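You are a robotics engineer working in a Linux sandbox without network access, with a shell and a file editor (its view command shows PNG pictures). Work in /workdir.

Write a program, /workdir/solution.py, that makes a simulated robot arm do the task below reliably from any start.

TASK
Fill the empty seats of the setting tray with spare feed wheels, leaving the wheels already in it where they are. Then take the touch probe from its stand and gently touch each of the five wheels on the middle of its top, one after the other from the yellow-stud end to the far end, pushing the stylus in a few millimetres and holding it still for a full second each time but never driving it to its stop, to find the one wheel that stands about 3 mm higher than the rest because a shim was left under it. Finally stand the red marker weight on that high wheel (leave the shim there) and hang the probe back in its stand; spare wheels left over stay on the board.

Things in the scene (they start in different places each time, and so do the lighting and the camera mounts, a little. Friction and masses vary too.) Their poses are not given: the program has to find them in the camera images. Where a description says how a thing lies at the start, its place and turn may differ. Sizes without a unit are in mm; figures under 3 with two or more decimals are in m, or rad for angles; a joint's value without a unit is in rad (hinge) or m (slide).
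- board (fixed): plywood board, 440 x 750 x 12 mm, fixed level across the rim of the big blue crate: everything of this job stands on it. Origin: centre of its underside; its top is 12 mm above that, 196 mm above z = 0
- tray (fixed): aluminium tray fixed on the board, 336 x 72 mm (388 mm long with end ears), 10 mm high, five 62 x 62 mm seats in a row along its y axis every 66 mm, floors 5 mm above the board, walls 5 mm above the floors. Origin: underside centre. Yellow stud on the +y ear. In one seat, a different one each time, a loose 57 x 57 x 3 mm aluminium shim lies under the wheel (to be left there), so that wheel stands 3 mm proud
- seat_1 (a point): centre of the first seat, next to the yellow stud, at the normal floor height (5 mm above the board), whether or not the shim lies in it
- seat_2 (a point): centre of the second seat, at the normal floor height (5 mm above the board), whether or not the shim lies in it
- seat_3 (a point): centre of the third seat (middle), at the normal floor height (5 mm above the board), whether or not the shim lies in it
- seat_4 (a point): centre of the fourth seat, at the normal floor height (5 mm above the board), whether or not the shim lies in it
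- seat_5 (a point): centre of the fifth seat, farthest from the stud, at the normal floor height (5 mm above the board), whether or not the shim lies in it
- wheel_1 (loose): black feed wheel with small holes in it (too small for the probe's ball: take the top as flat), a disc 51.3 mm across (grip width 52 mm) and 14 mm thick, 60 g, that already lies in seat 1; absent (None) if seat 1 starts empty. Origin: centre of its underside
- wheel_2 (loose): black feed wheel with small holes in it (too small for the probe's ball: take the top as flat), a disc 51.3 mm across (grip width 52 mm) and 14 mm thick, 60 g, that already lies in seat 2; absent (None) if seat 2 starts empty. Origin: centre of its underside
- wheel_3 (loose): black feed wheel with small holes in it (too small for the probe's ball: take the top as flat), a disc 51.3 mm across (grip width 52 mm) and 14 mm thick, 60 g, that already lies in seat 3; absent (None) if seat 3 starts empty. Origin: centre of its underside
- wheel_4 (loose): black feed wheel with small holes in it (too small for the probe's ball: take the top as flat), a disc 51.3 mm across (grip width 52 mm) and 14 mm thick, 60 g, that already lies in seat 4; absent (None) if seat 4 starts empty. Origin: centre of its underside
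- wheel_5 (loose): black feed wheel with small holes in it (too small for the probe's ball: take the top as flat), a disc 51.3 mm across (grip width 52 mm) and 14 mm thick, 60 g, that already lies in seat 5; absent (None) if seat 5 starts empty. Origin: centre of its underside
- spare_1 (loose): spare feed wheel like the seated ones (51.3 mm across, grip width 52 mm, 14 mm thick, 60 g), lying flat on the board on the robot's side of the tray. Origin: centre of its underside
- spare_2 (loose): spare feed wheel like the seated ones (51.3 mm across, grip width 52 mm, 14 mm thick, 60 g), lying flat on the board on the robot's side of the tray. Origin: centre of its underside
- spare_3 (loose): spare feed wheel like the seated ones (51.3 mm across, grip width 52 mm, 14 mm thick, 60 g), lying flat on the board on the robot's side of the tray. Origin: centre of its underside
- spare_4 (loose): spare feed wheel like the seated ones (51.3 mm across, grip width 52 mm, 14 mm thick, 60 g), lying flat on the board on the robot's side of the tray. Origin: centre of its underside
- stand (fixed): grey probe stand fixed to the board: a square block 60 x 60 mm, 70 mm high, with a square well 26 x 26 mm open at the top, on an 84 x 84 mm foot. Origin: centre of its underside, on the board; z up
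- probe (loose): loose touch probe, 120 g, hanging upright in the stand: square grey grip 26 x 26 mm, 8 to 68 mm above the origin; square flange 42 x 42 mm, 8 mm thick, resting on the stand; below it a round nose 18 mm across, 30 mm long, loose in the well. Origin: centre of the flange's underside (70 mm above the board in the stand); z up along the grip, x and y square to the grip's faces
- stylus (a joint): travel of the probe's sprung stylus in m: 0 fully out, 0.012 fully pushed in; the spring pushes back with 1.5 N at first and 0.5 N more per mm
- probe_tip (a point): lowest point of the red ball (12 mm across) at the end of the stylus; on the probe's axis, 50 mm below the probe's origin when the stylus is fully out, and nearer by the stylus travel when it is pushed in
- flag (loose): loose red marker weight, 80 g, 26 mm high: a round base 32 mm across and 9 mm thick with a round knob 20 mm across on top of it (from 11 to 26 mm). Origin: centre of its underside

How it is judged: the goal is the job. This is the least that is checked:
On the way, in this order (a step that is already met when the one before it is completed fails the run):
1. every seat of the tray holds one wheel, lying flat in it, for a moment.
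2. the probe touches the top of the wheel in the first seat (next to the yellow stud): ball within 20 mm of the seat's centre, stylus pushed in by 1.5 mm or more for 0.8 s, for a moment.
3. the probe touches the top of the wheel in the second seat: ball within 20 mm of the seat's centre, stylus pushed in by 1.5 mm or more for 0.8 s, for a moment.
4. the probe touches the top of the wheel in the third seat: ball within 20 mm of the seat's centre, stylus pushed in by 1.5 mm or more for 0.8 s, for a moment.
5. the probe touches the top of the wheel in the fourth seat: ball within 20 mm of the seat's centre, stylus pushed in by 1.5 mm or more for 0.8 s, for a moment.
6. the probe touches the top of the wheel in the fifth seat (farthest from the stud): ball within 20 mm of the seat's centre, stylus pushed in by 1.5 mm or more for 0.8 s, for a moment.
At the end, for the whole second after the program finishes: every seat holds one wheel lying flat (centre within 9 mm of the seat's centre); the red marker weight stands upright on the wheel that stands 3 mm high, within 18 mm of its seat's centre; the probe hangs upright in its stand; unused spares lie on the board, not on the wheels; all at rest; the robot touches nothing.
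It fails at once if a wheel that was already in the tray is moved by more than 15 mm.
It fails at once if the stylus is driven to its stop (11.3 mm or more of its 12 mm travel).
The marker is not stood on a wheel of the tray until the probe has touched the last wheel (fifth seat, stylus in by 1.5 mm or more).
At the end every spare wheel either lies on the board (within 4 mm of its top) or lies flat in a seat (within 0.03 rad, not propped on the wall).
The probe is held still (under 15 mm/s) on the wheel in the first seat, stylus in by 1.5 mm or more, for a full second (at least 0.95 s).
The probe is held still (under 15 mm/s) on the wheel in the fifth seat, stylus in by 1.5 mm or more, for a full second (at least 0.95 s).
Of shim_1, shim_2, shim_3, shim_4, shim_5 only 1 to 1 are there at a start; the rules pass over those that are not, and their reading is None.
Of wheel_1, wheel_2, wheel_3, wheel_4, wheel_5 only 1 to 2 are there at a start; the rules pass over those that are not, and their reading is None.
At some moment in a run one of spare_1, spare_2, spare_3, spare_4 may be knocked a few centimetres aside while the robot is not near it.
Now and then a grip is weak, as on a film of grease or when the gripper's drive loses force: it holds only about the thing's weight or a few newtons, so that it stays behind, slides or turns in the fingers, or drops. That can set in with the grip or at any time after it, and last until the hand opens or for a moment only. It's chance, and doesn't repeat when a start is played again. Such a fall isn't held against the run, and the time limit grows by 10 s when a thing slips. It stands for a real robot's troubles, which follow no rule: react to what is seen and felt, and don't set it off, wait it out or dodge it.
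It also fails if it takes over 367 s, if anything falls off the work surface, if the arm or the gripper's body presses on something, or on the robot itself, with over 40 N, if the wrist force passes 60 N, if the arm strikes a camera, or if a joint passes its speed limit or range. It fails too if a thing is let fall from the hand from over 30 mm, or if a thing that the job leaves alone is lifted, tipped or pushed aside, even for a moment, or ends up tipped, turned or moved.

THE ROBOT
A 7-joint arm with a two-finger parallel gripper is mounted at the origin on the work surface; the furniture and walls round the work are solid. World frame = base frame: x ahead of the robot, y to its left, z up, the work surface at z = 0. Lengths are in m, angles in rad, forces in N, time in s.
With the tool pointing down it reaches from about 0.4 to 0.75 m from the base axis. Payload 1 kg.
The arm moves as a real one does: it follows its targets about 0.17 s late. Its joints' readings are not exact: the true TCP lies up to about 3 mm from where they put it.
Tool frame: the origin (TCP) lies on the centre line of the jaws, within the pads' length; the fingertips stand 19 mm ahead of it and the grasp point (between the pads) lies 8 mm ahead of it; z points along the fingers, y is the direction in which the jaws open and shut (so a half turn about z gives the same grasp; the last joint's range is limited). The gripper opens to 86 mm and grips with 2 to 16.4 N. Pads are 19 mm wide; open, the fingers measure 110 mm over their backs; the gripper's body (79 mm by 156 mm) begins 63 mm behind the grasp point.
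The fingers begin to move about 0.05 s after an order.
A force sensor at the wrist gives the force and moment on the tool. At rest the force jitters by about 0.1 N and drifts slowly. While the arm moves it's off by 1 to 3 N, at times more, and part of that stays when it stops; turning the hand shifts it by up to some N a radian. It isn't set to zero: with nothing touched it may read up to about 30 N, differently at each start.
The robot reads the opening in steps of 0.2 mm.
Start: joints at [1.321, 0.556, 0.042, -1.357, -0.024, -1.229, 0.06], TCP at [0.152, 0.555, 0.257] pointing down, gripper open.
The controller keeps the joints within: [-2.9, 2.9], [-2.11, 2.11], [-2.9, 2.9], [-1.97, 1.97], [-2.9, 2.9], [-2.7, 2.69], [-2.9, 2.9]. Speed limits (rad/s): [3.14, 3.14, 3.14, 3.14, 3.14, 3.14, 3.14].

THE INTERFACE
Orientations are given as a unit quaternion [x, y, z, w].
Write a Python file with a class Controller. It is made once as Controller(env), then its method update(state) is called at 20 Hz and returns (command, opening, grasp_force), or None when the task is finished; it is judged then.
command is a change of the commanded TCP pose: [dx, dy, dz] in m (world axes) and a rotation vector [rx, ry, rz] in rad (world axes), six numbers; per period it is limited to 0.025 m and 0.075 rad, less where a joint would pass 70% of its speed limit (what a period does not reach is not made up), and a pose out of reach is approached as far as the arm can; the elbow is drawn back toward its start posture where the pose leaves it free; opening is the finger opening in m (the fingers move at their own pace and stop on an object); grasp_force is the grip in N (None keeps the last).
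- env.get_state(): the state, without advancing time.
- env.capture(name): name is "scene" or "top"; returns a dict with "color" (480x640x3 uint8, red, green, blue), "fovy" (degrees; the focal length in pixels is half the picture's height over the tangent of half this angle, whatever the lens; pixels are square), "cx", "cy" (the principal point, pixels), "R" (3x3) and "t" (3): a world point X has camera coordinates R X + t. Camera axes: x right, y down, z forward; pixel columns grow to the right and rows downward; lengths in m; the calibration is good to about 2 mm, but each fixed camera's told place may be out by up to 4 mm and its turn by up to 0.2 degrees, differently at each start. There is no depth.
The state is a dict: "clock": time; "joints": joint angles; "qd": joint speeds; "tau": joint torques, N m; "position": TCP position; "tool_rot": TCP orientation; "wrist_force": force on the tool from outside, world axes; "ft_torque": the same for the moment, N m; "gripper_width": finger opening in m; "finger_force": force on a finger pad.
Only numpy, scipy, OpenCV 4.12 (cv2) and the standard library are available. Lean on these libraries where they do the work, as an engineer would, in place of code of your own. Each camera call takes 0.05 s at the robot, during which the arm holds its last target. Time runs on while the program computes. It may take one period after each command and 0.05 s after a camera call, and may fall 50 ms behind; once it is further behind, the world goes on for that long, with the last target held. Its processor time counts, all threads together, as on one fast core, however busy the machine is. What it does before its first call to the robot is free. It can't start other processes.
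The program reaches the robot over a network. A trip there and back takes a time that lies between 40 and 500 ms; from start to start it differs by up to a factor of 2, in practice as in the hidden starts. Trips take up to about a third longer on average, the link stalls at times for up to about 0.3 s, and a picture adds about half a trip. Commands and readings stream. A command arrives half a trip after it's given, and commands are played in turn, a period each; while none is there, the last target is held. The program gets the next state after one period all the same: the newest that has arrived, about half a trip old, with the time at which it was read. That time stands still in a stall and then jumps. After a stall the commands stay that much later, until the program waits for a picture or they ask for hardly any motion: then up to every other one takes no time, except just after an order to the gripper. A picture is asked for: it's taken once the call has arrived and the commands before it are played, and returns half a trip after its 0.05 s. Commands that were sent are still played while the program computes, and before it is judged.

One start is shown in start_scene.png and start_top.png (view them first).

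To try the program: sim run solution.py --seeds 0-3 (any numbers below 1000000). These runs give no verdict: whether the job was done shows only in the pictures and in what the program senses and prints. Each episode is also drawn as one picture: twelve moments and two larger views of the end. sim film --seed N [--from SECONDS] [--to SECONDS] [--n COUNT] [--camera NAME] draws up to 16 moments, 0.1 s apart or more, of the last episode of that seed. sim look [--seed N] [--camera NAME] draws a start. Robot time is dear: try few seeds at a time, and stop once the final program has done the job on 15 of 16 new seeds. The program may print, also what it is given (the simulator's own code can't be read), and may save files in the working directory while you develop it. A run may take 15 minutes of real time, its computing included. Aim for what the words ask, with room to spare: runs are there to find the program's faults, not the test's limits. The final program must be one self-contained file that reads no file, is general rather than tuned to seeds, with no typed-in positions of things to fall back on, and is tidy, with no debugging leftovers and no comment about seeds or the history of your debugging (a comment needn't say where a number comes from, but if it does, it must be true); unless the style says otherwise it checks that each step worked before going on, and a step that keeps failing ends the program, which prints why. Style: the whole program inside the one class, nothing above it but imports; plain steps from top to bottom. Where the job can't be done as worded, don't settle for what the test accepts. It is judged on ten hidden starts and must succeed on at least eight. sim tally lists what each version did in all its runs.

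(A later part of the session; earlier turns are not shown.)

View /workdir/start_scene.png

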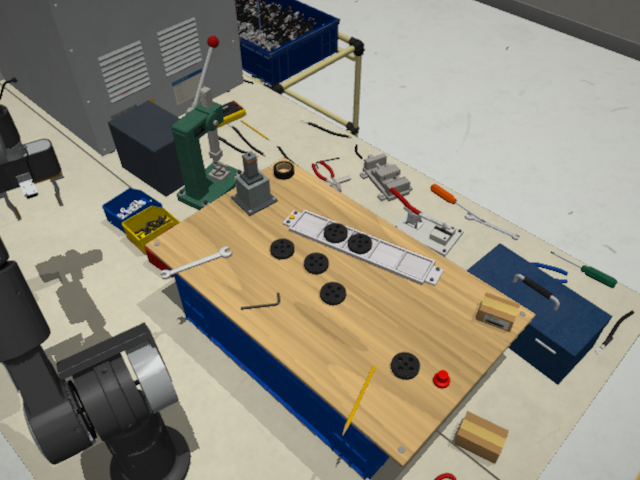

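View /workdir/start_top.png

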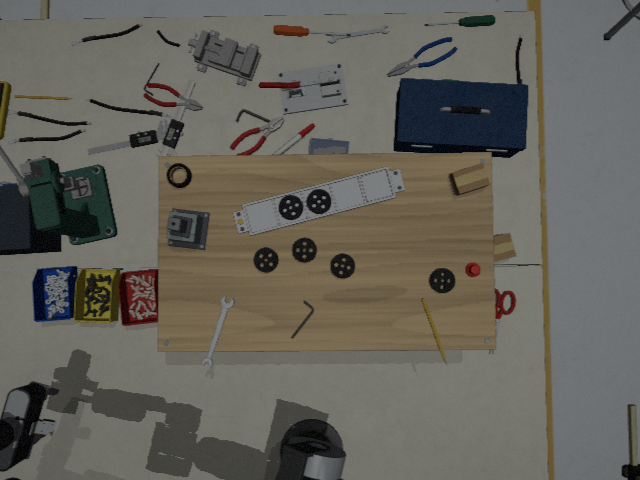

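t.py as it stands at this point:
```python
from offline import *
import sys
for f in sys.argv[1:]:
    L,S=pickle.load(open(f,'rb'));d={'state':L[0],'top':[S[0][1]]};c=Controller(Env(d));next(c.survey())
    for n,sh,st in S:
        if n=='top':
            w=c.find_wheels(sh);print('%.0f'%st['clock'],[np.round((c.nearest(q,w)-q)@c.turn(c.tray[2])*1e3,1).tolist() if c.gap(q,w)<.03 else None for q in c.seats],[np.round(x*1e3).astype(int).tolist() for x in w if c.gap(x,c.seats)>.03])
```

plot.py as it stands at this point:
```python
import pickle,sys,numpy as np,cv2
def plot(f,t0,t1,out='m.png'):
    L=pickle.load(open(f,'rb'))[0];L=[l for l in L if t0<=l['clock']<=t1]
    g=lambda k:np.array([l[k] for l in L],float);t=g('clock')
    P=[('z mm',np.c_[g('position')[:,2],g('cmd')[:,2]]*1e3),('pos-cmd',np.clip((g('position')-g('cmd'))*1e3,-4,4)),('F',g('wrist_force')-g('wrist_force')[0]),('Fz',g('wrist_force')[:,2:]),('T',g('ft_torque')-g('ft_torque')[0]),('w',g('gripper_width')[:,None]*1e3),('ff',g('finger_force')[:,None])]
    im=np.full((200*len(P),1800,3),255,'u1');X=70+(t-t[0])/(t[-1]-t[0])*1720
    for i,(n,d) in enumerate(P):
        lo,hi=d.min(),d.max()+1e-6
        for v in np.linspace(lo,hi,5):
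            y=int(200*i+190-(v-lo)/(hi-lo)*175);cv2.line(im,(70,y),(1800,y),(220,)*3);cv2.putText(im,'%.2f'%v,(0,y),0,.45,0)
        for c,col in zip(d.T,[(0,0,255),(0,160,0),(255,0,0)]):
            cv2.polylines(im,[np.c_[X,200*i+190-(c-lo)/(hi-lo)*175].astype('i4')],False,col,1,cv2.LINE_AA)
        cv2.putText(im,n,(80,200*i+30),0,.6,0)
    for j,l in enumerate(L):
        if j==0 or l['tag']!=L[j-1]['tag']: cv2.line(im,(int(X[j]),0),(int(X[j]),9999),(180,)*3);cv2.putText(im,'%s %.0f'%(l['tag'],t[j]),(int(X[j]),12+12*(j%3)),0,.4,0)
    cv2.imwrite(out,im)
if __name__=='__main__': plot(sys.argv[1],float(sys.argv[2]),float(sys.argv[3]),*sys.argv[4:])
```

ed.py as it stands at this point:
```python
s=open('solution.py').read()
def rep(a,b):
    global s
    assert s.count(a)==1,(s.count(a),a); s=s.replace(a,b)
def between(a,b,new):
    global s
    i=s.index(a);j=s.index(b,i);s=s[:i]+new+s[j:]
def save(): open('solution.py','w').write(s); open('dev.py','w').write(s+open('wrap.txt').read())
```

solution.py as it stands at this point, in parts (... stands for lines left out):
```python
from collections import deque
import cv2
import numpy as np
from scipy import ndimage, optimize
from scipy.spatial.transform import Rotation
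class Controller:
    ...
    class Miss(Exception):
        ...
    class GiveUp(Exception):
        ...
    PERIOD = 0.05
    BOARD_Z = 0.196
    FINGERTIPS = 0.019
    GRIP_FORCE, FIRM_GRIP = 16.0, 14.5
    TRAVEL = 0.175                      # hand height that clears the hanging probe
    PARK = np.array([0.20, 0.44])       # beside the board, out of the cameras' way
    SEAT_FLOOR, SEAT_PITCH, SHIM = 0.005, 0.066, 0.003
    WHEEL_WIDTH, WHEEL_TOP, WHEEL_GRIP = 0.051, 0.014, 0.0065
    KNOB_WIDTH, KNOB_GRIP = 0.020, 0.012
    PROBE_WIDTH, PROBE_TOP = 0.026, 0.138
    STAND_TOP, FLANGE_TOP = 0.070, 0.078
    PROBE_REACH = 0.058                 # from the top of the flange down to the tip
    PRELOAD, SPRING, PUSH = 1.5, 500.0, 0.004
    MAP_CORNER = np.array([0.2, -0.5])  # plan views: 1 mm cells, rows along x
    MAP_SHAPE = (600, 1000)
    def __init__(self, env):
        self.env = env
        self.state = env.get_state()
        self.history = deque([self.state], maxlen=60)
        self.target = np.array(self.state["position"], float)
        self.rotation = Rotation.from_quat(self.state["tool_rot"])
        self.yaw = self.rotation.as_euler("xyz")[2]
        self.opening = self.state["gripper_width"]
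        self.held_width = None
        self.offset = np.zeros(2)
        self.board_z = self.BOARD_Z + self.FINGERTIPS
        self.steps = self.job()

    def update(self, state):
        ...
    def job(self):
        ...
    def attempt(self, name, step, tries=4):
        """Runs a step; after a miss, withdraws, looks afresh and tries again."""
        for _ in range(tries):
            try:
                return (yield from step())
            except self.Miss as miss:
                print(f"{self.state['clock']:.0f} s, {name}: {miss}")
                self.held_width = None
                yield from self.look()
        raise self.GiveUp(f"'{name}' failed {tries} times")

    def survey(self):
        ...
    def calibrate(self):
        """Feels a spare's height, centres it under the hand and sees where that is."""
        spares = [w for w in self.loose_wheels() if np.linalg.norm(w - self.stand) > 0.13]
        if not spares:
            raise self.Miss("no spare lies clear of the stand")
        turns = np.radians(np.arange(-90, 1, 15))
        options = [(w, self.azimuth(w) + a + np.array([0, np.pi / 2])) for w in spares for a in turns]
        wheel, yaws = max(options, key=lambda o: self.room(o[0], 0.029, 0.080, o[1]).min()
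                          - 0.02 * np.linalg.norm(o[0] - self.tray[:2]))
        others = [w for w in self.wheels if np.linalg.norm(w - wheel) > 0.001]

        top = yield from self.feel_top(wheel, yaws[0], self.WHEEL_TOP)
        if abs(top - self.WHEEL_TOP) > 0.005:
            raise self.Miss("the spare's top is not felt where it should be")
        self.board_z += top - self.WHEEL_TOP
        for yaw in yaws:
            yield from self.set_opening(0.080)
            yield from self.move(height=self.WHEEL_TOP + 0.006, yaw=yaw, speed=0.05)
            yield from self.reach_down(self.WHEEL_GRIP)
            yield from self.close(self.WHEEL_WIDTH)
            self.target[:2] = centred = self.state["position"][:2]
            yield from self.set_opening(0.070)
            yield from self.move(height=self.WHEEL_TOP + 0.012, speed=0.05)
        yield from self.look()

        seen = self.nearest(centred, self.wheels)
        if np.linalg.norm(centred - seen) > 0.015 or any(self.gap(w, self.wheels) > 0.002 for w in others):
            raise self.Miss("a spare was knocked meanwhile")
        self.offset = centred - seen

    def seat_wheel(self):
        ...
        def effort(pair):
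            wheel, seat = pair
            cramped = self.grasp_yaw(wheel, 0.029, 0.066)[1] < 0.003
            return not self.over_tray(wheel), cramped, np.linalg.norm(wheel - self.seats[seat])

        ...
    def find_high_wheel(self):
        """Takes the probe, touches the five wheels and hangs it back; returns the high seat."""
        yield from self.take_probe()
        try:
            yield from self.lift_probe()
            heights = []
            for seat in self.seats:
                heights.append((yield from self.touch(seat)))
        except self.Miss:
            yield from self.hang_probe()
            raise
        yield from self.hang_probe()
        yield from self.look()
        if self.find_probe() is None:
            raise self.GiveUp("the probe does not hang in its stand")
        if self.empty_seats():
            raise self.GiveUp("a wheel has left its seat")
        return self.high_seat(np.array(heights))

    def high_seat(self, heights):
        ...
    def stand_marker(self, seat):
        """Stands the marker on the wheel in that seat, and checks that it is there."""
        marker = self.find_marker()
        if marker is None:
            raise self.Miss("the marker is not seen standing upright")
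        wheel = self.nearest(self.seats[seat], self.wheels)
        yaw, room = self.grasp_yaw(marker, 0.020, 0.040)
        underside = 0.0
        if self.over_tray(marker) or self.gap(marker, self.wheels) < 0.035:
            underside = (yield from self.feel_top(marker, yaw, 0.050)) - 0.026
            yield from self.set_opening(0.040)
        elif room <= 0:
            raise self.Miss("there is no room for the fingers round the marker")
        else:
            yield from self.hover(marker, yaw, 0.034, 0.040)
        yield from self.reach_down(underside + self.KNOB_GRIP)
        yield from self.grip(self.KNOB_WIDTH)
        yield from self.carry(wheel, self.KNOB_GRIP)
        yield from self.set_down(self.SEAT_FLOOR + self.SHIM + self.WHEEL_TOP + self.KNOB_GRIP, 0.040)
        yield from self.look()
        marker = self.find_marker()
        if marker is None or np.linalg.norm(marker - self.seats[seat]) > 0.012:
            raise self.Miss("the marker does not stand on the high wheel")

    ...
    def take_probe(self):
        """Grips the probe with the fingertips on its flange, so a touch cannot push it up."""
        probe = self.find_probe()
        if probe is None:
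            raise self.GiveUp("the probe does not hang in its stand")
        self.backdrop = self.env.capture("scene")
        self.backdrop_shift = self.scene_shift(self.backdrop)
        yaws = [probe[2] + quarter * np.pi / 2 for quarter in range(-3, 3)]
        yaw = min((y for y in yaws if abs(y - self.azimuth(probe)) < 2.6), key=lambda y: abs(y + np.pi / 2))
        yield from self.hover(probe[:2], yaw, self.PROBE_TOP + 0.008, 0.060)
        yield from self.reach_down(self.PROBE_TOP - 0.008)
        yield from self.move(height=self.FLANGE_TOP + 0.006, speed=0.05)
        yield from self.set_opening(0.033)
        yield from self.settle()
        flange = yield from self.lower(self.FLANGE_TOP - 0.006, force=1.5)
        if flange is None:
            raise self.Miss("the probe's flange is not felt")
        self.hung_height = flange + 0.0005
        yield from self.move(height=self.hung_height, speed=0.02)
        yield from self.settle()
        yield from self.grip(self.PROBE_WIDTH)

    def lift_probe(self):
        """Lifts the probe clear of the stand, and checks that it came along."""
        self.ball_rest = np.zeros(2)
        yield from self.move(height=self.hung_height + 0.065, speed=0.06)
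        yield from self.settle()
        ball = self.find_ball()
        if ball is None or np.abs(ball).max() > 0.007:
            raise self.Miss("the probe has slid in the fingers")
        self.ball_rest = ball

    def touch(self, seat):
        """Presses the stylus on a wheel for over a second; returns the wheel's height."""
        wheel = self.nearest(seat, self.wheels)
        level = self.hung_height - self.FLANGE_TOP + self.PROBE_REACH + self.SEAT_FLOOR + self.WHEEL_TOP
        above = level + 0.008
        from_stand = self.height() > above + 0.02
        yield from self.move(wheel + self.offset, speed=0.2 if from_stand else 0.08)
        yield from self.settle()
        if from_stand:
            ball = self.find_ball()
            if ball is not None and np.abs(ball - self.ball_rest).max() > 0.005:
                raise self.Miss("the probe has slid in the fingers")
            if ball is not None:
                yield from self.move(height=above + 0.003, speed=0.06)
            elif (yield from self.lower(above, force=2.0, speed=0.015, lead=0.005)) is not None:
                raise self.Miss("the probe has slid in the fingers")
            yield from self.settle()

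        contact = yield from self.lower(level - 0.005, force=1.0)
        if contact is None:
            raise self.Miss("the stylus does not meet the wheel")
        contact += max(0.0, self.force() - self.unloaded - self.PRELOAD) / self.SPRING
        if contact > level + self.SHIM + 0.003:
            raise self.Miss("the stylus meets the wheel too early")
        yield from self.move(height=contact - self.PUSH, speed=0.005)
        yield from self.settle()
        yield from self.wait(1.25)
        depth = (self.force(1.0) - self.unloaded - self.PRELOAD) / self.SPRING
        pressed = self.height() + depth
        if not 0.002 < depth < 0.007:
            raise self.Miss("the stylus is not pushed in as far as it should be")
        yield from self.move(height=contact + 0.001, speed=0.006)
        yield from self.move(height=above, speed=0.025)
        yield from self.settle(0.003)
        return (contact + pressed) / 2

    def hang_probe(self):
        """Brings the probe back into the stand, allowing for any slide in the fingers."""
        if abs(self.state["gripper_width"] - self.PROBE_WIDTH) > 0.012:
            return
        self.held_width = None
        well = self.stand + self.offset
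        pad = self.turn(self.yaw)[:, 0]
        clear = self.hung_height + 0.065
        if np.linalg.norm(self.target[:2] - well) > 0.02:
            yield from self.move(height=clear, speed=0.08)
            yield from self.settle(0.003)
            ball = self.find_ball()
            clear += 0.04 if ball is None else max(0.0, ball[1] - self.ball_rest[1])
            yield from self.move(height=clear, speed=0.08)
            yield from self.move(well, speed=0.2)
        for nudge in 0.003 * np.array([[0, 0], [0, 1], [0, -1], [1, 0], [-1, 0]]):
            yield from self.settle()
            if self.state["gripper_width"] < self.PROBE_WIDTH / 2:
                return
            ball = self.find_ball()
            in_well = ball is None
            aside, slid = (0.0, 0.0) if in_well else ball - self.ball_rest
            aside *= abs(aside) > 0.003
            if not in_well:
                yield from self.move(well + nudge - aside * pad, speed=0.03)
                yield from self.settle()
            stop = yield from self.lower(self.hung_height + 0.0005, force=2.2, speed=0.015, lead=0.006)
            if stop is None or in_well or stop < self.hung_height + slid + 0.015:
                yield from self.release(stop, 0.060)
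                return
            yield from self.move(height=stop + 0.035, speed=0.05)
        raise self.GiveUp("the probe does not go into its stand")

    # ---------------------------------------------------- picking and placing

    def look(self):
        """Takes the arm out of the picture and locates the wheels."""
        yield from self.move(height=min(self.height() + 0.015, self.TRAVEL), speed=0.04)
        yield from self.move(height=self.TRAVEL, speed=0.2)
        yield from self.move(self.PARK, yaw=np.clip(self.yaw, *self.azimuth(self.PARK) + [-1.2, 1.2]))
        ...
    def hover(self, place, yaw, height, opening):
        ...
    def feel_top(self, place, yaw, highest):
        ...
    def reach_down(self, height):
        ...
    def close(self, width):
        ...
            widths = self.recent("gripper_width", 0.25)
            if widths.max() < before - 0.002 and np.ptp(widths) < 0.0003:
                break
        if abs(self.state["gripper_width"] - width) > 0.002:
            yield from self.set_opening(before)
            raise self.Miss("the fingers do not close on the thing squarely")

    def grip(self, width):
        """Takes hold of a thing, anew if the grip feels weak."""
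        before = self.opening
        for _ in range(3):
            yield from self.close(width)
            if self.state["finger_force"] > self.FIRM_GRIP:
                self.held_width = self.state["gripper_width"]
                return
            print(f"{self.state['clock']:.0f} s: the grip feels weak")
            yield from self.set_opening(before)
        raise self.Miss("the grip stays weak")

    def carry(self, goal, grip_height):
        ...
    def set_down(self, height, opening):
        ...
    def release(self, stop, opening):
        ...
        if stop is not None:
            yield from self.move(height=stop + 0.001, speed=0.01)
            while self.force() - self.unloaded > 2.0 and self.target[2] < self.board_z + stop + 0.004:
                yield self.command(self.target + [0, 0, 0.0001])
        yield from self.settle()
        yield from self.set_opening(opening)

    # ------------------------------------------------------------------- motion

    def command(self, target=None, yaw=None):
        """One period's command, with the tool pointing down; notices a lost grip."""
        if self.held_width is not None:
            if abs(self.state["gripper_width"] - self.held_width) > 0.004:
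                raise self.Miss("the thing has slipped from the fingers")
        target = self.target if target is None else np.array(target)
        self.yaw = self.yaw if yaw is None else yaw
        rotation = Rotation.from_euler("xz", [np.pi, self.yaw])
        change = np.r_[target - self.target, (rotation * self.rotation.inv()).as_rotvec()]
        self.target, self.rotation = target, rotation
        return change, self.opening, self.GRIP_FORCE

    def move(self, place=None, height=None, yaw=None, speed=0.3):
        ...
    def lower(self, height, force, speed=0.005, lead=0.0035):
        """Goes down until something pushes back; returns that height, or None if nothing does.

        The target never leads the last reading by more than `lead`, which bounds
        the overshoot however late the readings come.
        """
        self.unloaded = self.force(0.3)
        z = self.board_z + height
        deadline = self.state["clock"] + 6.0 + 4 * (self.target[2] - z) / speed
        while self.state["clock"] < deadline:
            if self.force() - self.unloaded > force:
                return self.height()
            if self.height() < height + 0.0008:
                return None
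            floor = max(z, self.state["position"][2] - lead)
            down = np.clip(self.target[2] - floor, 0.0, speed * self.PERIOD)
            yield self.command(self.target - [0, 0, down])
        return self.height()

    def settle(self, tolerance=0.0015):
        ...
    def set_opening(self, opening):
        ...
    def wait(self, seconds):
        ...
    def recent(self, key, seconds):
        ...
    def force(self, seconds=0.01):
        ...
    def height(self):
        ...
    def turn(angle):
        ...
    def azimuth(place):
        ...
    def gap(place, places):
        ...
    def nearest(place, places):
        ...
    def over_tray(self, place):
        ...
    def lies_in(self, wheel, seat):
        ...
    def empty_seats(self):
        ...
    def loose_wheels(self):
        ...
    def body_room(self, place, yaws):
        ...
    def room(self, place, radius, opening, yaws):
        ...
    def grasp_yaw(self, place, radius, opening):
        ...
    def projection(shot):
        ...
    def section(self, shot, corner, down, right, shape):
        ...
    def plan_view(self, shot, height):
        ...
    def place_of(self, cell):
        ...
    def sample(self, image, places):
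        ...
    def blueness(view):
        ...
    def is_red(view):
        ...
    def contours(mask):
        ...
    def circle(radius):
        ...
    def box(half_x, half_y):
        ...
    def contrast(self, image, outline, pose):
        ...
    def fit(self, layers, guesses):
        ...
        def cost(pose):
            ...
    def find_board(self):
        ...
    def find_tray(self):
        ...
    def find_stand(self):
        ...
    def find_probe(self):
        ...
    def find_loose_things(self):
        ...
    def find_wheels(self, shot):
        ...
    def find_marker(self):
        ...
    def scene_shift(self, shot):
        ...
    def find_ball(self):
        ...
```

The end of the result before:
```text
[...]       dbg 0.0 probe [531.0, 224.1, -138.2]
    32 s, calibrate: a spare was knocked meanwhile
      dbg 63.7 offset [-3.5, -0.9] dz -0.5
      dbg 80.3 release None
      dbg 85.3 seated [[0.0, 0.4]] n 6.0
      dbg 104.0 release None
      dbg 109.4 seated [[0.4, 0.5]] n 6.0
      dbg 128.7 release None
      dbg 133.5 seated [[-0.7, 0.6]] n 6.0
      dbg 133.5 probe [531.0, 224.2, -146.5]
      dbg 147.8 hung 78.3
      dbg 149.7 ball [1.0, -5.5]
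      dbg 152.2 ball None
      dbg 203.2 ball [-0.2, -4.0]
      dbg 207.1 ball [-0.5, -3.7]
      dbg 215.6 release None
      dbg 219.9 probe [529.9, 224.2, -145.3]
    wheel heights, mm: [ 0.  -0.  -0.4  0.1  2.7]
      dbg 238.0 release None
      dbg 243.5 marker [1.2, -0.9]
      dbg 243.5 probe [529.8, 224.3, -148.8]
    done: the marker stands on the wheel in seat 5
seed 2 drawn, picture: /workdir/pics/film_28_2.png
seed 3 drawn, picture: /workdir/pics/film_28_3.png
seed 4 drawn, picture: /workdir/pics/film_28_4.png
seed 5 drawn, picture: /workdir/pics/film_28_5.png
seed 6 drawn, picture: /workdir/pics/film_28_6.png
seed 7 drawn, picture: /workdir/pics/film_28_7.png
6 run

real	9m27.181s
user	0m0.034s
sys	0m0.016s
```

```bash
cd /workdir; python3 t.py logs/4f3bb6.pkl logs/8c1a60.pkl logs/1b6a10.pkl | cut -c1-200; cat > h.py <<'E'
import pickle,sys,numpy as np,glob
for f in sys.argv[1:]:
    L=pickle.load(open(f,'rb'))[0];t=np.array([l['clock'] for l in L]);z=np.array([l['position'][2] for l in L])*1e3;F=np.array([l['wrist_force'][2] for l in L]);v=np.linalg.norm(np.gradient(np.array([l['position'] for l in L]),axis=0),axis=1)*2e4
    C=[];P=[];D=[];H=[];P2=[]
    for i in range(1,len(L)):
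        if L[i-1]['tag']=='lower' and L[i]['tag']=='touch' and z[i]<297:
            j=i-1
            while L[j-1]['tag']=='lower': j-=1
            b=F[j-6:j+1].mean();b2=F[j:i-4][-16:].mean()
            k=i
            while L[k+1]['cmd'][2]<=L[k]['cmd'][2]+1e-9 or k<i+15:k+=1
            C.append(z[i]+max(0,F[i-1:i+1].mean()-b-1.5)*2);d=(F[k-20:k].mean()-b-1.5)*2;P.append(z[k]+d);D.append(d);P2.append(z[k]+(F[k-20:k].mean()-b2-1.5)*2)
            m=np.flatnonzero((z[i:k+40]<C[-1]-2.0));H.append(t[i+m[-1]]-t[i+m[0]])
    r=lambda x:np.round(np.array(x)-np.median(x),1)
    print(f,'contact',r(C),'press',r(P),'press2',r(P2),'depth',np.round(D,1),'hold',np.round(H,1))
E
python3 h.py logs/*.pkl; python3 plot.py logs/4f3bb6.pkl 134 148
```

View /workdir/m.png

```text
0 [None, [-1.8, -0.0], None, None, None] [[422, -190], [431, -106], [440, 14], [454, 146]]
29 [None, [-2.2, -0.0], None, None, None] [[422, -190], [435, -108], [454, 146], [455, 79]]
31 [None, [-1.9, 0.1], None, None, None] [[422, -189], [435, -108], [454, 146], [455, 79]]
59 [None, [-1.8, -0.0], None, None, None] [[422, -189], [437, -110], [454, 146], [455, 79]]
80 [[0.2, 0.6], [-1.9, -0.0], None, None, None] [[422, -189], [437, -110], [454, 146]]
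101 [[0.3, 0.6], [-1.6, 0.0], None, [0.7, 0.4], None] [[422, -190], [454, 146]]
124 [[0.4, 0.6], [-2.0, -0.0], None, [1.0, 0.3], [0.7, 0.5]] [[454, 146]]
147 [[0.3, 0.6], [-1.8, -0.0], [0.5, 0.6], [0.9, 0.4], [1.1, 0.3]] []
222 [[-0.9, 0.3], [-3.0, 0.1], [-1.6, -0.9], [-0.8, -0.2], [-1.6, -0.1]] []
244 [[-1.1, 0.3], [-2.8, 0.2], [-1.4, -1.0], [-0.8, -0.2], [-1.7, -0.1]] []
0 [None, None, [-2.2, -1.1], None, [-0.8, 1.4]] [[467, 99], [481, -77], [493, 17], [501, -207]]
32 [None, None, [-2.3, -1.3], None, [-0.7, 1.3]] [[429, -103], [466, 99], [498, 18], [501, -207]]
33 [None, None, [-2.2, -1.3], None, [-0.6, 1.2]] [[429, -103], [466, 99], [497, 18], [501, -207]]
64 [None, None, [-2.2, -1.1], None, [-0.6, 1.4]] [[429, -103], [466, 99], [501, -207], [501, 18]]
85 [None, [0.0, 0.4], [-2.2, -1.1], None, [-0.8, 1.3]] [[429, -103], [466, 99], [501, -207]]
109 [None, [0.3, 0.3], [-2.2, -1.2], [0.4, 0.5], [-0.8, 1.3]] [[429, -103], [466, 99]]
134 [[-0.7, 0.6], [-0.1, 0.2], [-2.1, -1.2], [0.4, 0.5], [-0.8, 1.2]] [[429, -103]]
220 [[-1.8, -0.1], [-0.9, 0.3], [-4.1, -2.4], [-0.9, 0.4], [-2.2, 0.4]] [[429, -102]]
243 [[-1.9, -0.1], [-1.0, 0.3], [-4.1, -2.3], [-0.9, 0.5], [-2.4, 0.5]] [[429, -103]]
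0 [None, [1.0, -1.5], [-0.2, 0.1], None, None] [[413, -110], [485, 170], [537, -24], [545, -205]]
31 [None, [1.1, -1.6], [-0.2, 0.1], None, None] [[413, -110], [485, 170], [539, -23], [545, -206]]
52 [None, [1.2, -1.6], [-0.1, 0.2], [-0.3, 1.0], None] [[413, -110], [485, 170], [563, -245]]
76 [None, [1.2, -1.5], [-0.2, 0.1], [-0.3, 0.9], [-0.1, -0.7]] [[413, -110], [485, 170]]
100 [[-0.3, 1.4], [1.1, -1.5], [-0.2, 0.1], [-0.3, 0.9], [-0.1, -0.7]] [[413, -110]]
184 [[-0.7, 1.0], [-0.4, -0.8], [-1.5, 0.2], [-1.7, 0.4], [-1.5, -0.9]] [[413, -110]]
206 [[-0.9, 1.0], [-0.5, -0.9], [-1.5, 0.2], [-1.7, 0.3], [-1.4, -0.9]] [[413, -110]]
logs/1b6a10.pkl contact [ 3.  -0.   0.1 -0.1  0. ] press [ 2.2  0.2  0.  -1.3 -0.8] press2 [ 3.   0.3 -0.1  0.  -0.1] depth [3.4 4.3 4.  2.9 3.2] hold [2.7 2.8 2.8 2.8 2.8]
logs/4f3bb6.pkl contact [ 0.  -0.1  2.8  0.  -0.1] press [ 0.  -1.6  2.2 -0.5  0.2] press2 [ 0.4 -0.5  2.9  0.  -0.2] depth [4.6 3.  4.  4.1 4.9] hold [2.5 2.7 2.7 2.7 2.6]
logs/50efe0.pkl contact [-0. -0.  0.  0.  3.] press [ 0.3 -0.2 -0.5  0.   2.6] press2 [ 0.9 -0.1 -0.2  0.   2.4] depth [4.2 3.6 3.3 3.8 3.4] hold [2.8 2.8 2.8 2.9 2.8]
logs/5abaa7.pkl contact [ 3. -0. -0.  0.  0.] press [ 2.9 -0.6 -0.5  0.1  0. ] press2 [ 3.2  0.  -0.3  0.  -0.3] depth [4.5 3.8 4.  4.6 4.5] hold [2.7 2.7 2.7 2.7 2.7]
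logs/5ea21e.pkl contact [ 0.1 -0.1  0.  -0.1  3. ] press [ 0.5 -0.3 -0.4  0.   2.8] press2 [-0.1 -0.2  0.2  0.   2.5] depth [4.7 3.9 3.8 4.4 4.1] hold [2.7 2.8 2.9 2.8 2.8]
logs/67fb87.pkl contact [-0.  3. -0.  0.  0.] press [ 0.   3.  -0.1 -0.   0.5] press2 [-0.1  2.9 -0.5  0.   0.3] depth [3.6 3.5 3.3 3.5 4. ] hold [2.4 2.4 2.4 2.3 2.4]
logs/8c1a60.pkl contact [-0.1 -0.1  0.   0.   2.8] press [ 0.1 -0.1 -0.8  0.   2.7] press2 [-0.2  0.  -0.4  0.2  3.2] depth [4.3 4.1 3.3 4.1 4. ] hold [2.8 2.9 2.9 3.  2.9]
logs/ea8901.pkl contact [ 0.  -0.  -0.   0.   2.9] press [-0.8  0.   0.  -0.   2.8] press2 [-0.3 -0.1  0.3  0.   3.3] depth [3.2 3.9 4.  3.8 3.8] hold [2.5 2.5 2.5 2.6 2.5]
```

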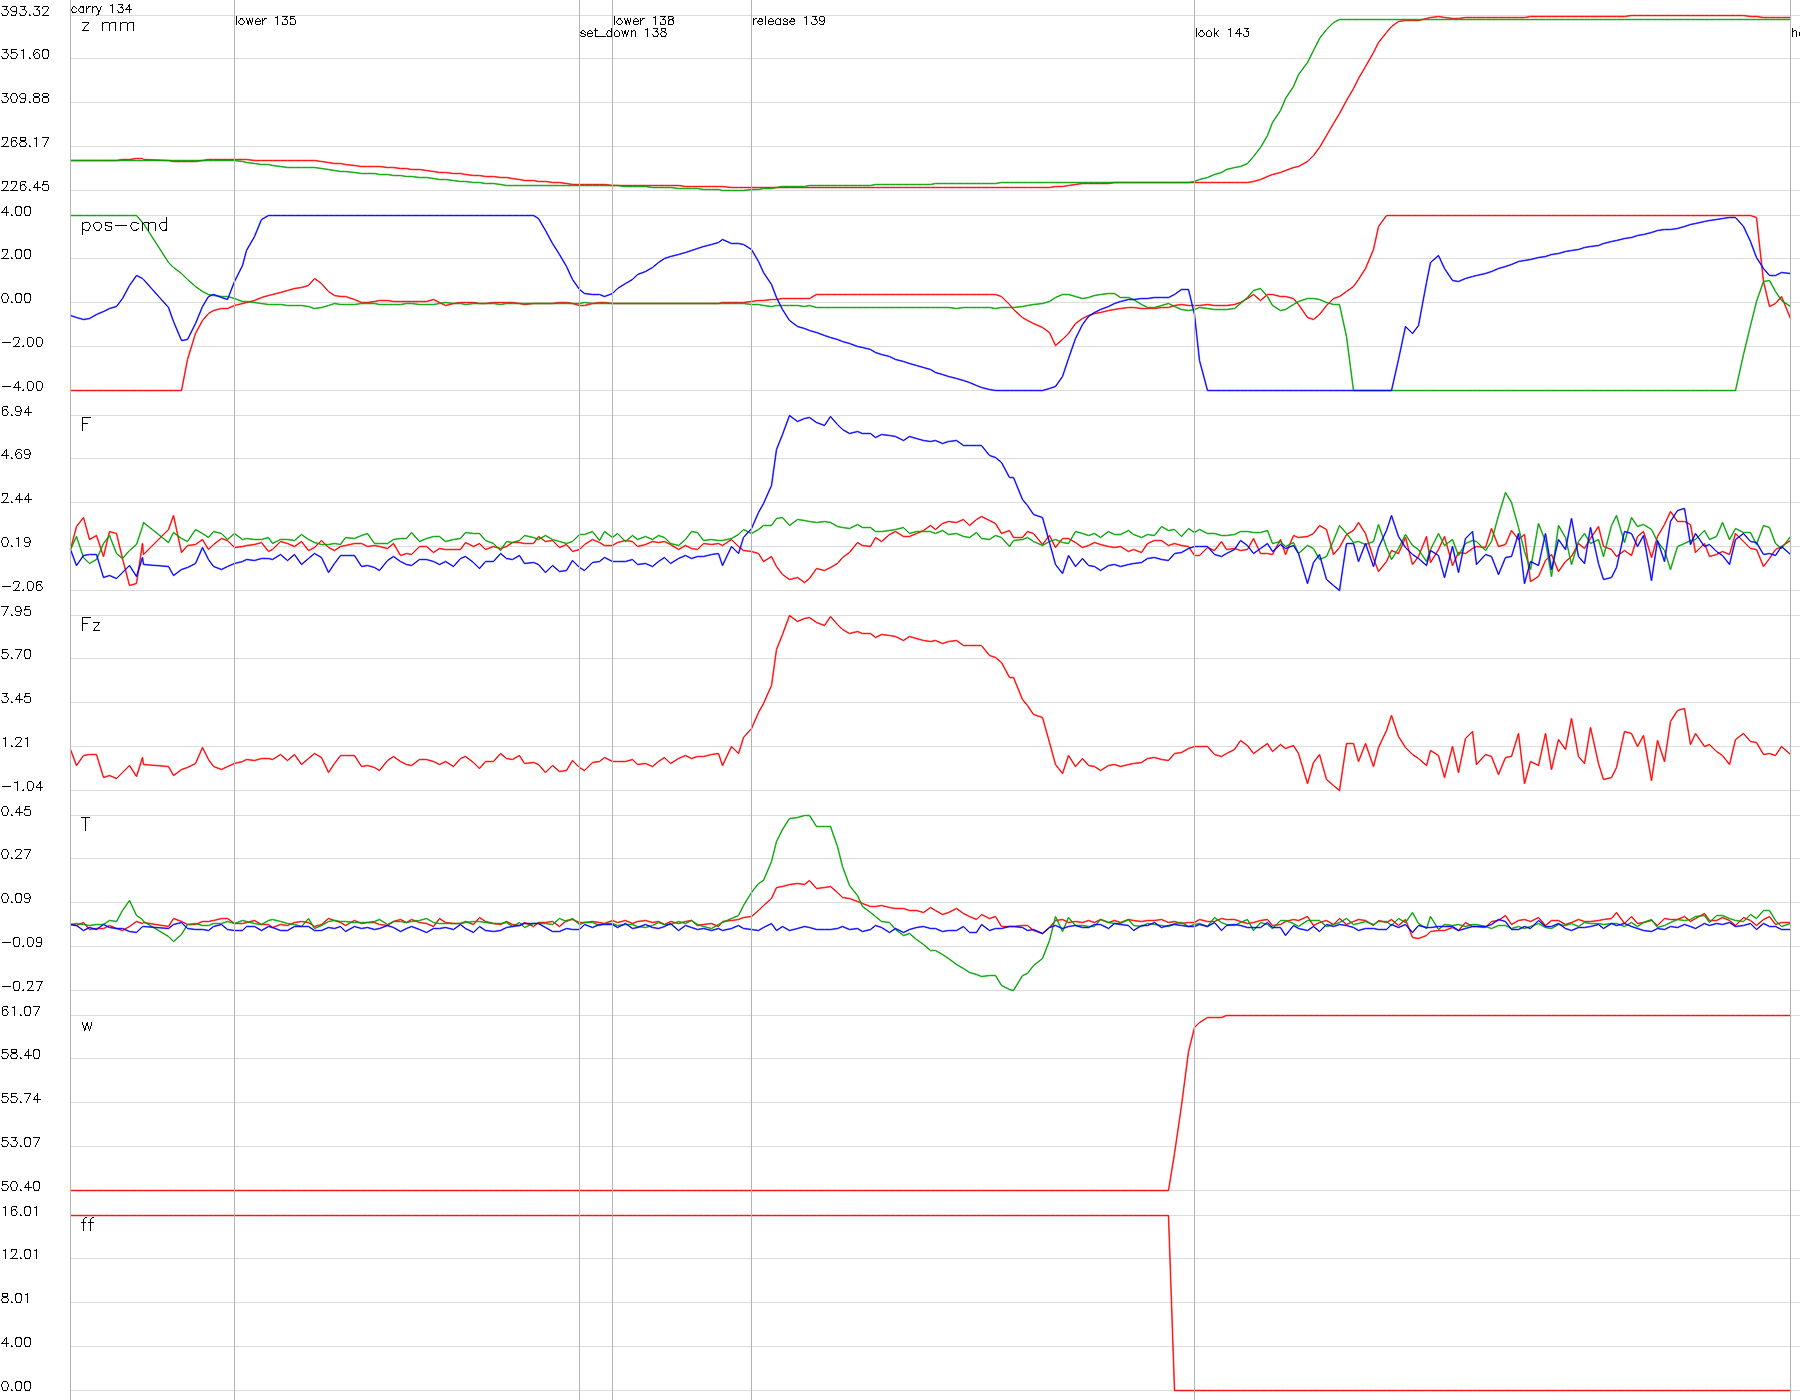

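```bash
cd /workdir; python3 - <<'E'
from ed import *
rep("        self.held_width = None\n        self.offset","        self.held_width, self.least_grip = None, 0.0\n        self.heights = []\n        self.offset")
rep('''                self.held_width = None
                yield from self.look()
''','''                yield from self.empty_hand()
                yield from self.look()
''')
rep('''        if np.linalg.norm(centred - seen) > 0.015 or any(self.gap(w, self.wheels) > 0.002 for w in others):
            raise self.Miss("a spare was knocked meanwhile")
''','''        changes = [w for w in others if self.gap(w, self.wheels) > 0.002]
        changes += [w for w in self.wheels if w is not seen and self.gap(w, others) > 0.002]
        if np.linalg.norm(centred - seen) > 0.013 or self.gap(seen, changes) < 0.09:
            raise self.Miss("the centred spare may have been knocked")
''')
rep("[1] < 0.003\n            return not self.over_tray(wheel), cramped,","[1] < 0.003 or np.hypot(*wheel) < 0.395\n            return not self.over_tray(wheel), awkward,")
rep("cramped = ","awkward = ")
rep('''            heights = []
            for seat in self.seats:
                heights.append((yield from self.touch(seat)))
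''','''            for seat in self.seats[len(self.heights):]:
                self.heights.append((yield from self.touch(seat)))
''')
rep('''        return self.high_seat(np.array(heights))
''','''        heights, self.heights = np.array(self.heights), []
        return self.high_seat(heights)
''')
rep('''returns the high seat."""
''','''returns the high seat.

        If the grip fails, the probe goes back to be gripped anew, and the next try
        goes on with the wheel that is due.
        """
''')
rep('''        wheel = self.nearest(self.seats[seat], self.wheels)
        yaw, room = self.grasp_yaw(marker''','''        yaw, room = self.grasp_yaw(marker''')
rep("self.carry(wheel, self.KNOB_GRIP)","self.carry(self.seats[seat], self.KNOB_GRIP)")
rep("self.grip(self.PROBE_WIDTH)","self.grip(self.PROBE_WIDTH, least_grip=self.FIRM_GRIP)")
rep("np.abs(ball).max() > 0.007","np.abs(ball).max() > 0.008")
rep("np.abs(ball - self.ball_rest).max() > 0.005","np.abs(ball - self.ball_rest).max() > 0.007")
rep("- 0.055]","- 0.051]")
rep("level - 0.005, force=1.0","level - 0.005, force=1.2")
rep("        pressed = self.height() + depth\n","")
rep("return (contact + pressed) / 2","return contact")
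rep("if not 0.002 < depth < 0.007:","if not 0.002 < depth < 0.008:")
between("    def hang_probe(","    # ---------------------------------------------------- picking",'''    def hang_probe(self):
        """Brings the probe back into the stand, allowing for any slide in the fingers."""
        self.held_width = None
        if self.state["gripper_width"] < self.PROBE_WIDTH - 0.004:
            return
        well = self.stand + self.offset
        away = np.linalg.norm(self.target[:2] - well) > 0.01
        if away:
            clear = self.hung_height + 0.068
            yield from self.move(height=clear, speed=0.06)
            yield from self.settle(0.003)
            ball = self.find_ball()
            clear += 0.04 if ball is None else max(0.0, ball[1] - self.ball_rest[1])
            yield from self.move(height=clear, speed=0.08)
            yield from self.move(well, speed=0.2)
        for nudge in 0.003 * np.array([[0, 0], [0, 1], [0, -1], [1, 0], [-1, 0]]):
            yield from self.settle()
            if self.state["gripper_width"] < self.PROBE_WIDTH - 0.004:
                return
            ball = self.find_ball()
            still_in_well = ball is None and not away
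            aside, slid = (0.0, 0.0) if ball is None else ball - self.ball_rest
            aside *= abs(aside) > 0.003
            yield from self.move(well + nudge - aside * self.turn(self.yaw)[:, 0], speed=0.03)
            yield from self.settle()
            stop = yield from self.lower(self.hung_height + 0.0005, force=2.2, speed=0.015, lead=0.006)
            if stop is None or still_in_well or stop < self.hung_height + slid + 0.022:
                yield from self.release(stop, 0.060)
                return
            yield from self.move(height=stop + 0.035, speed=0.05)
        raise self.GiveUp("the probe does not go into its stand")

''')
rep('''    def grip(self, width):
        """Takes hold of a thing, anew if the grip feels weak."""''','''    def grip(self, width, least_grip=0.0):
        """Takes hold of a thing, anew if the grip feels weak; from then on the grip is watched."""''')
rep('''                self.held_width = self.state["gripper_width"]
''','''                self.held_width, self.least_grip = self.state["gripper_width"], least_grip
''')
rep('''                raise self.Miss("the thing has slipped from the fingers")
''','''                raise self.Miss("the thing has slipped from the fingers")
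            if self.state["finger_force"] < self.least_grip:
                raise self.Miss("the grip has gone weak")
''')
rep('''    # ------------------------------------------------------------------- motion
''','''    def empty_hand(self):
        """After a miss, sets down where it is whatever is still caught between the fingers."""
        self.held_width = None
        if self.opening == 0.0:
            yield from self.wait(0.4)
            if self.state["gripper_width"] > 0.005:
                stop = yield from self.lower(self.WHEEL_GRIP, force=3.0, speed=0.015, lead=0.006)
                yield from self.release(stop, self.state["gripper_width"] + 0.012)

    # ------------------------------------------------------------------- motion
''')
rep('''        self.unloaded = self.force(0.3)
        z = self''','''        forces = list(self.recent("wrist_force", 0.3)[:, 2])
        z = self''')
rep('''            if self.force() - self.unloaded > force:
''','''            forces.append(self.state["wrist_force"][2])
            self.unloaded = np.median(forces)
            if self.force() - self.unloaded > force:
''')
save()
E
cat > inj.txt <<'E'

Dev = Controller
class Controller(Dev):
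    done=set()
    def once(s,k):
        if k in s.done: return False
        s.done.add(k); print('  INJECT',k,'%.1f'%s.state['clock']); return True
    pulse=0; soft=False
    def update(s,st):
        c=super().update(st)
        if c is None: return c
        d,o,f=c; tag=s.log[-1]['tag']
        plan={'5ea21e':'A','1b6a10':'B','5abaa7':'C'}[s.name[5:11]]
        across=abs(((s.target[:2]-s.offset-s.tray[:2])@s.turn(s.tray[2]))[0])
        w=s.held_width or 0
        if plan=='A':
            if tag=='carry' and w>.04 and across<.022 and s.once('drop wheel'): s.pulse=5; s.po=.058
            if tag=='carry' and .015<w<.022 and across<.05 and s.once('drop marker'): s.pulse=8; s.po=.04
        if plan=='B':
            if tag=='touch' and len(s.heights)==2 and s.target[2]<.292 and s.once('soft probe'): s.soft=True
        if plan=='C':
            if tag=='hover' and s.offset.any() and s.once('wrong place'): pass
            if tag=='touch' and len(s.heights)==0 and np.linalg.norm(s.target[:2]-s.stand)>.1 and s.once('probe slips'): s.pulse=2; s.po=.0266
        if s.pulse: s.pulse-=1; o=s.po
        if s.soft:
            f=2.0
            if o>.03: s.soft=False
        return d,o,f
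    def hover(s,place,yaw,h,o):
        if s.name[5:11]=='5abaa7' and s.offset.any() and s.once('aim off'): place=place+.025*s.turn(yaw)[:,1]
        yield from super().hover(place,yaw,h,o)
E
cat dev.py inj.txt > inj.py; time sim run inj.py --seeds 3-5
```

```text
seed 3: ran (217.04 s, 1.78 s of it while the program computed)
  peaks (forces smoothed over 0.04 s; joint_speed as a share of its limit): {'wrist_N': 16.96, 'joint_speed': 0.4}
  printed:
    logs/5abaa7.pkl
      dbg 0.0 probe [397.5, -352.8, 156.8]
      dbg 28.3 offset [-1.1, 2.9] dz -0.5
      INJECT aim off 28.3
      INJECT wrong place 28.3
    36 s, seat a wheel: a finger lands on something
      dbg 55.7 release None
      dbg 61.0 seated [[0.7, -0.5]] n 6.0
    69 s: the grip feels weak
      dbg 70.5 weak True ['seat_wheel', 'seat_wheel', 'carry'] 13.11 0.050397
    71 s, seat a wheel: the thing has slipped from the fingers
      dbg 70.9 weak False ['empty_hand'] 0.0 0.036109999999999996
      dbg 89.2 release 14.5
      dbg 96.3 seated [[0.3, 2.4]] n 6.0
      dbg 111.2 release None
      dbg 116.2 seated [[1.0, 0.3]] n 6.0
      dbg 116.2 probe [397.5, -352.9, 157.3]
      dbg 130.1 hung 78.4
      dbg 131.9 ball [-0.8, 0.8]
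      INJECT probe slips 133.1
      dbg 136.4 ball [-2.3, 0.9]
      dbg 178.8 ball [-1.7, -0.2]
      dbg 182.3 ball [-1.0, -0.4]
      dbg 189.3 release None
      dbg 195.0 probe [398.4, -352.6, 163.8]
    wheel heights, mm: [ 3.  -0.   0.1  0.  -0.1]
      dbg 210.4 release None
      dbg 214.8 marker [2.7, 4.2]
      dbg 214.8 probe [398.4, -352.6, 162.6]
    done: the marker stands on the wheel in seat 1
seed 4: ran (278.71 s, 2.12 s of it while the program computed)
  peaks (forces smoothed over 0.04 s; joint_speed as a share of its limit): {'wrist_N': 15.51, 'joint_speed': 0.42}
  printed:
    logs/5ea21e.pkl
      dbg 0.0 probe [452.1, -326.4, -150.1]
      dbg 30.2 offset [2.3, -1.7] dz -0.5
      INJECT drop wheel 41.5
      dbg 41.9 weak True ['seat_wheel', 'seat_wheel', 'carry'] 0.0 0.051338999999999996
    42 s, seat a wheel: the thing has slipped from the fingers
      dbg 41.9 weak False ['empty_hand'] 0.0 0.055577999999999995
      dbg 44.9 release 20.2
    73 s, seat a wheel: the fingers do not close on the thing squarely
      dbg 95.7 release None
      dbg 100.6 seated [[-1.3, -1.4]] n 6.0
      dbg 118.2 release None
      dbg 122.8 seated [[-0.1, 0.2]] n 6.0
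    133 s, seat a wheel: the thing has slipped from the fingers
      dbg 153.5 release 14.7
      dbg 163.3 seated [[-0.9, -1.3]] n 6.0
      dbg 163.3 probe [452.3, -326.3, -143.8]
      dbg 177.0 hung 78.3
      dbg 178.9 ball [2.0, -1.8]
      dbg 183.2 ball [-0.9, 0.2]
      dbg 227.1 ball [0.7, -1.5]
      dbg 230.8 ball [1.7, -0.7]
      dbg 238.5 release None
      dbg 244.3 probe [451.2, -326.2, -148.6]
    wheel heights, mm: [ 0.1 -0.  -0.1  0.   3.3]
      INJECT drop marker 257.9
      dbg 258.3 weak True ['stand_marker', 'stand_marker', 'carry'] 0.0 0.021665999999999998
    258 s, stand the marker: the thing has slipped from the fingers
      dbg 258.4 weak False ['empty_hand'] 0.0 0.02826
      dbg 261.7 release 22.0
    272 s, stand the marker: the marker is not seen standing upright
    273 s, stand the marker: the marker is not seen standing upright
    275 s, stand the marker: the marker is not seen standing upright
    stopped: 'stand the marker' failed 4 times
seed 5: ran (254.93 s, 1.74 s of it while the program computed)
  peaks (forces smoothed over 0.04 s; joint_speed as a share of its limit): {'wrist_N': 12.44, 'joint_speed': 0.4}
  printed:
    logs/1b6a10.pkl
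      dbg 0.0 probe [425.5, -344.9, -87.4]
      dbg 31.1 offset [-1.0, -1.3] dz -0.5
      dbg 47.3 release None
      dbg 52.6 seated [[-0.2, 0.0]] n 6.0
      dbg 70.7 release None
      dbg 76.1 seated [[-0.2, -0.8]] n 6.0
      dbg 92.2 release 14.7
      dbg 99.7 seated [[-0.4, 1.3]] n 6.0
      dbg 99.7 probe [425.6, -344.9, -97.8]
      dbg 114.6 hung 78.4
      dbg 116.5 ball [2.1, 0.2]
      dbg 121.3 ball [-1.0, 1.7]
      INJECT soft probe 143.2
      dbg 145.7 ball [-0.0, -0.4]
      dbg 150.3 ball [2.2, 0.4]
      dbg 158.6 release None
    160 s, find the high wheel: the grip has gone weak
      dbg 164.4 probe [425.5, -344.7, -79.0]
      dbg 178.4 hung 78.3
      dbg 180.3 ball [2.1, -0.2]
      dbg 184.6 ball [-0.6, 0.7]
      dbg 212.7 ball [-0.4, 0.6]
      dbg 216.5 ball [1.5, -1.0]
      dbg 224.8 release None
      dbg 230.7 probe [425.3, -344.5, -81.5]
    wheel heights, mm: [ 2.9  0.   0.2 -0.  -0. ]
      dbg 247.8 release None
      dbg 252.6 marker [3.6, 3.1]
      dbg 252.6 probe [425.4, -344.4, -84.7]
    done: the marker stands on the wheel in seat 1
seed 3 drawn, picture: /workdir/pics/film_31_3.png
seed 4 drawn, picture: /workdir/pics/film_31_4.png
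seed 5 drawn, picture: /workdir/pics/film_31_5.png
3 run

real	6m3.340s
user	0m0.048s
sys	0m0.005s
```

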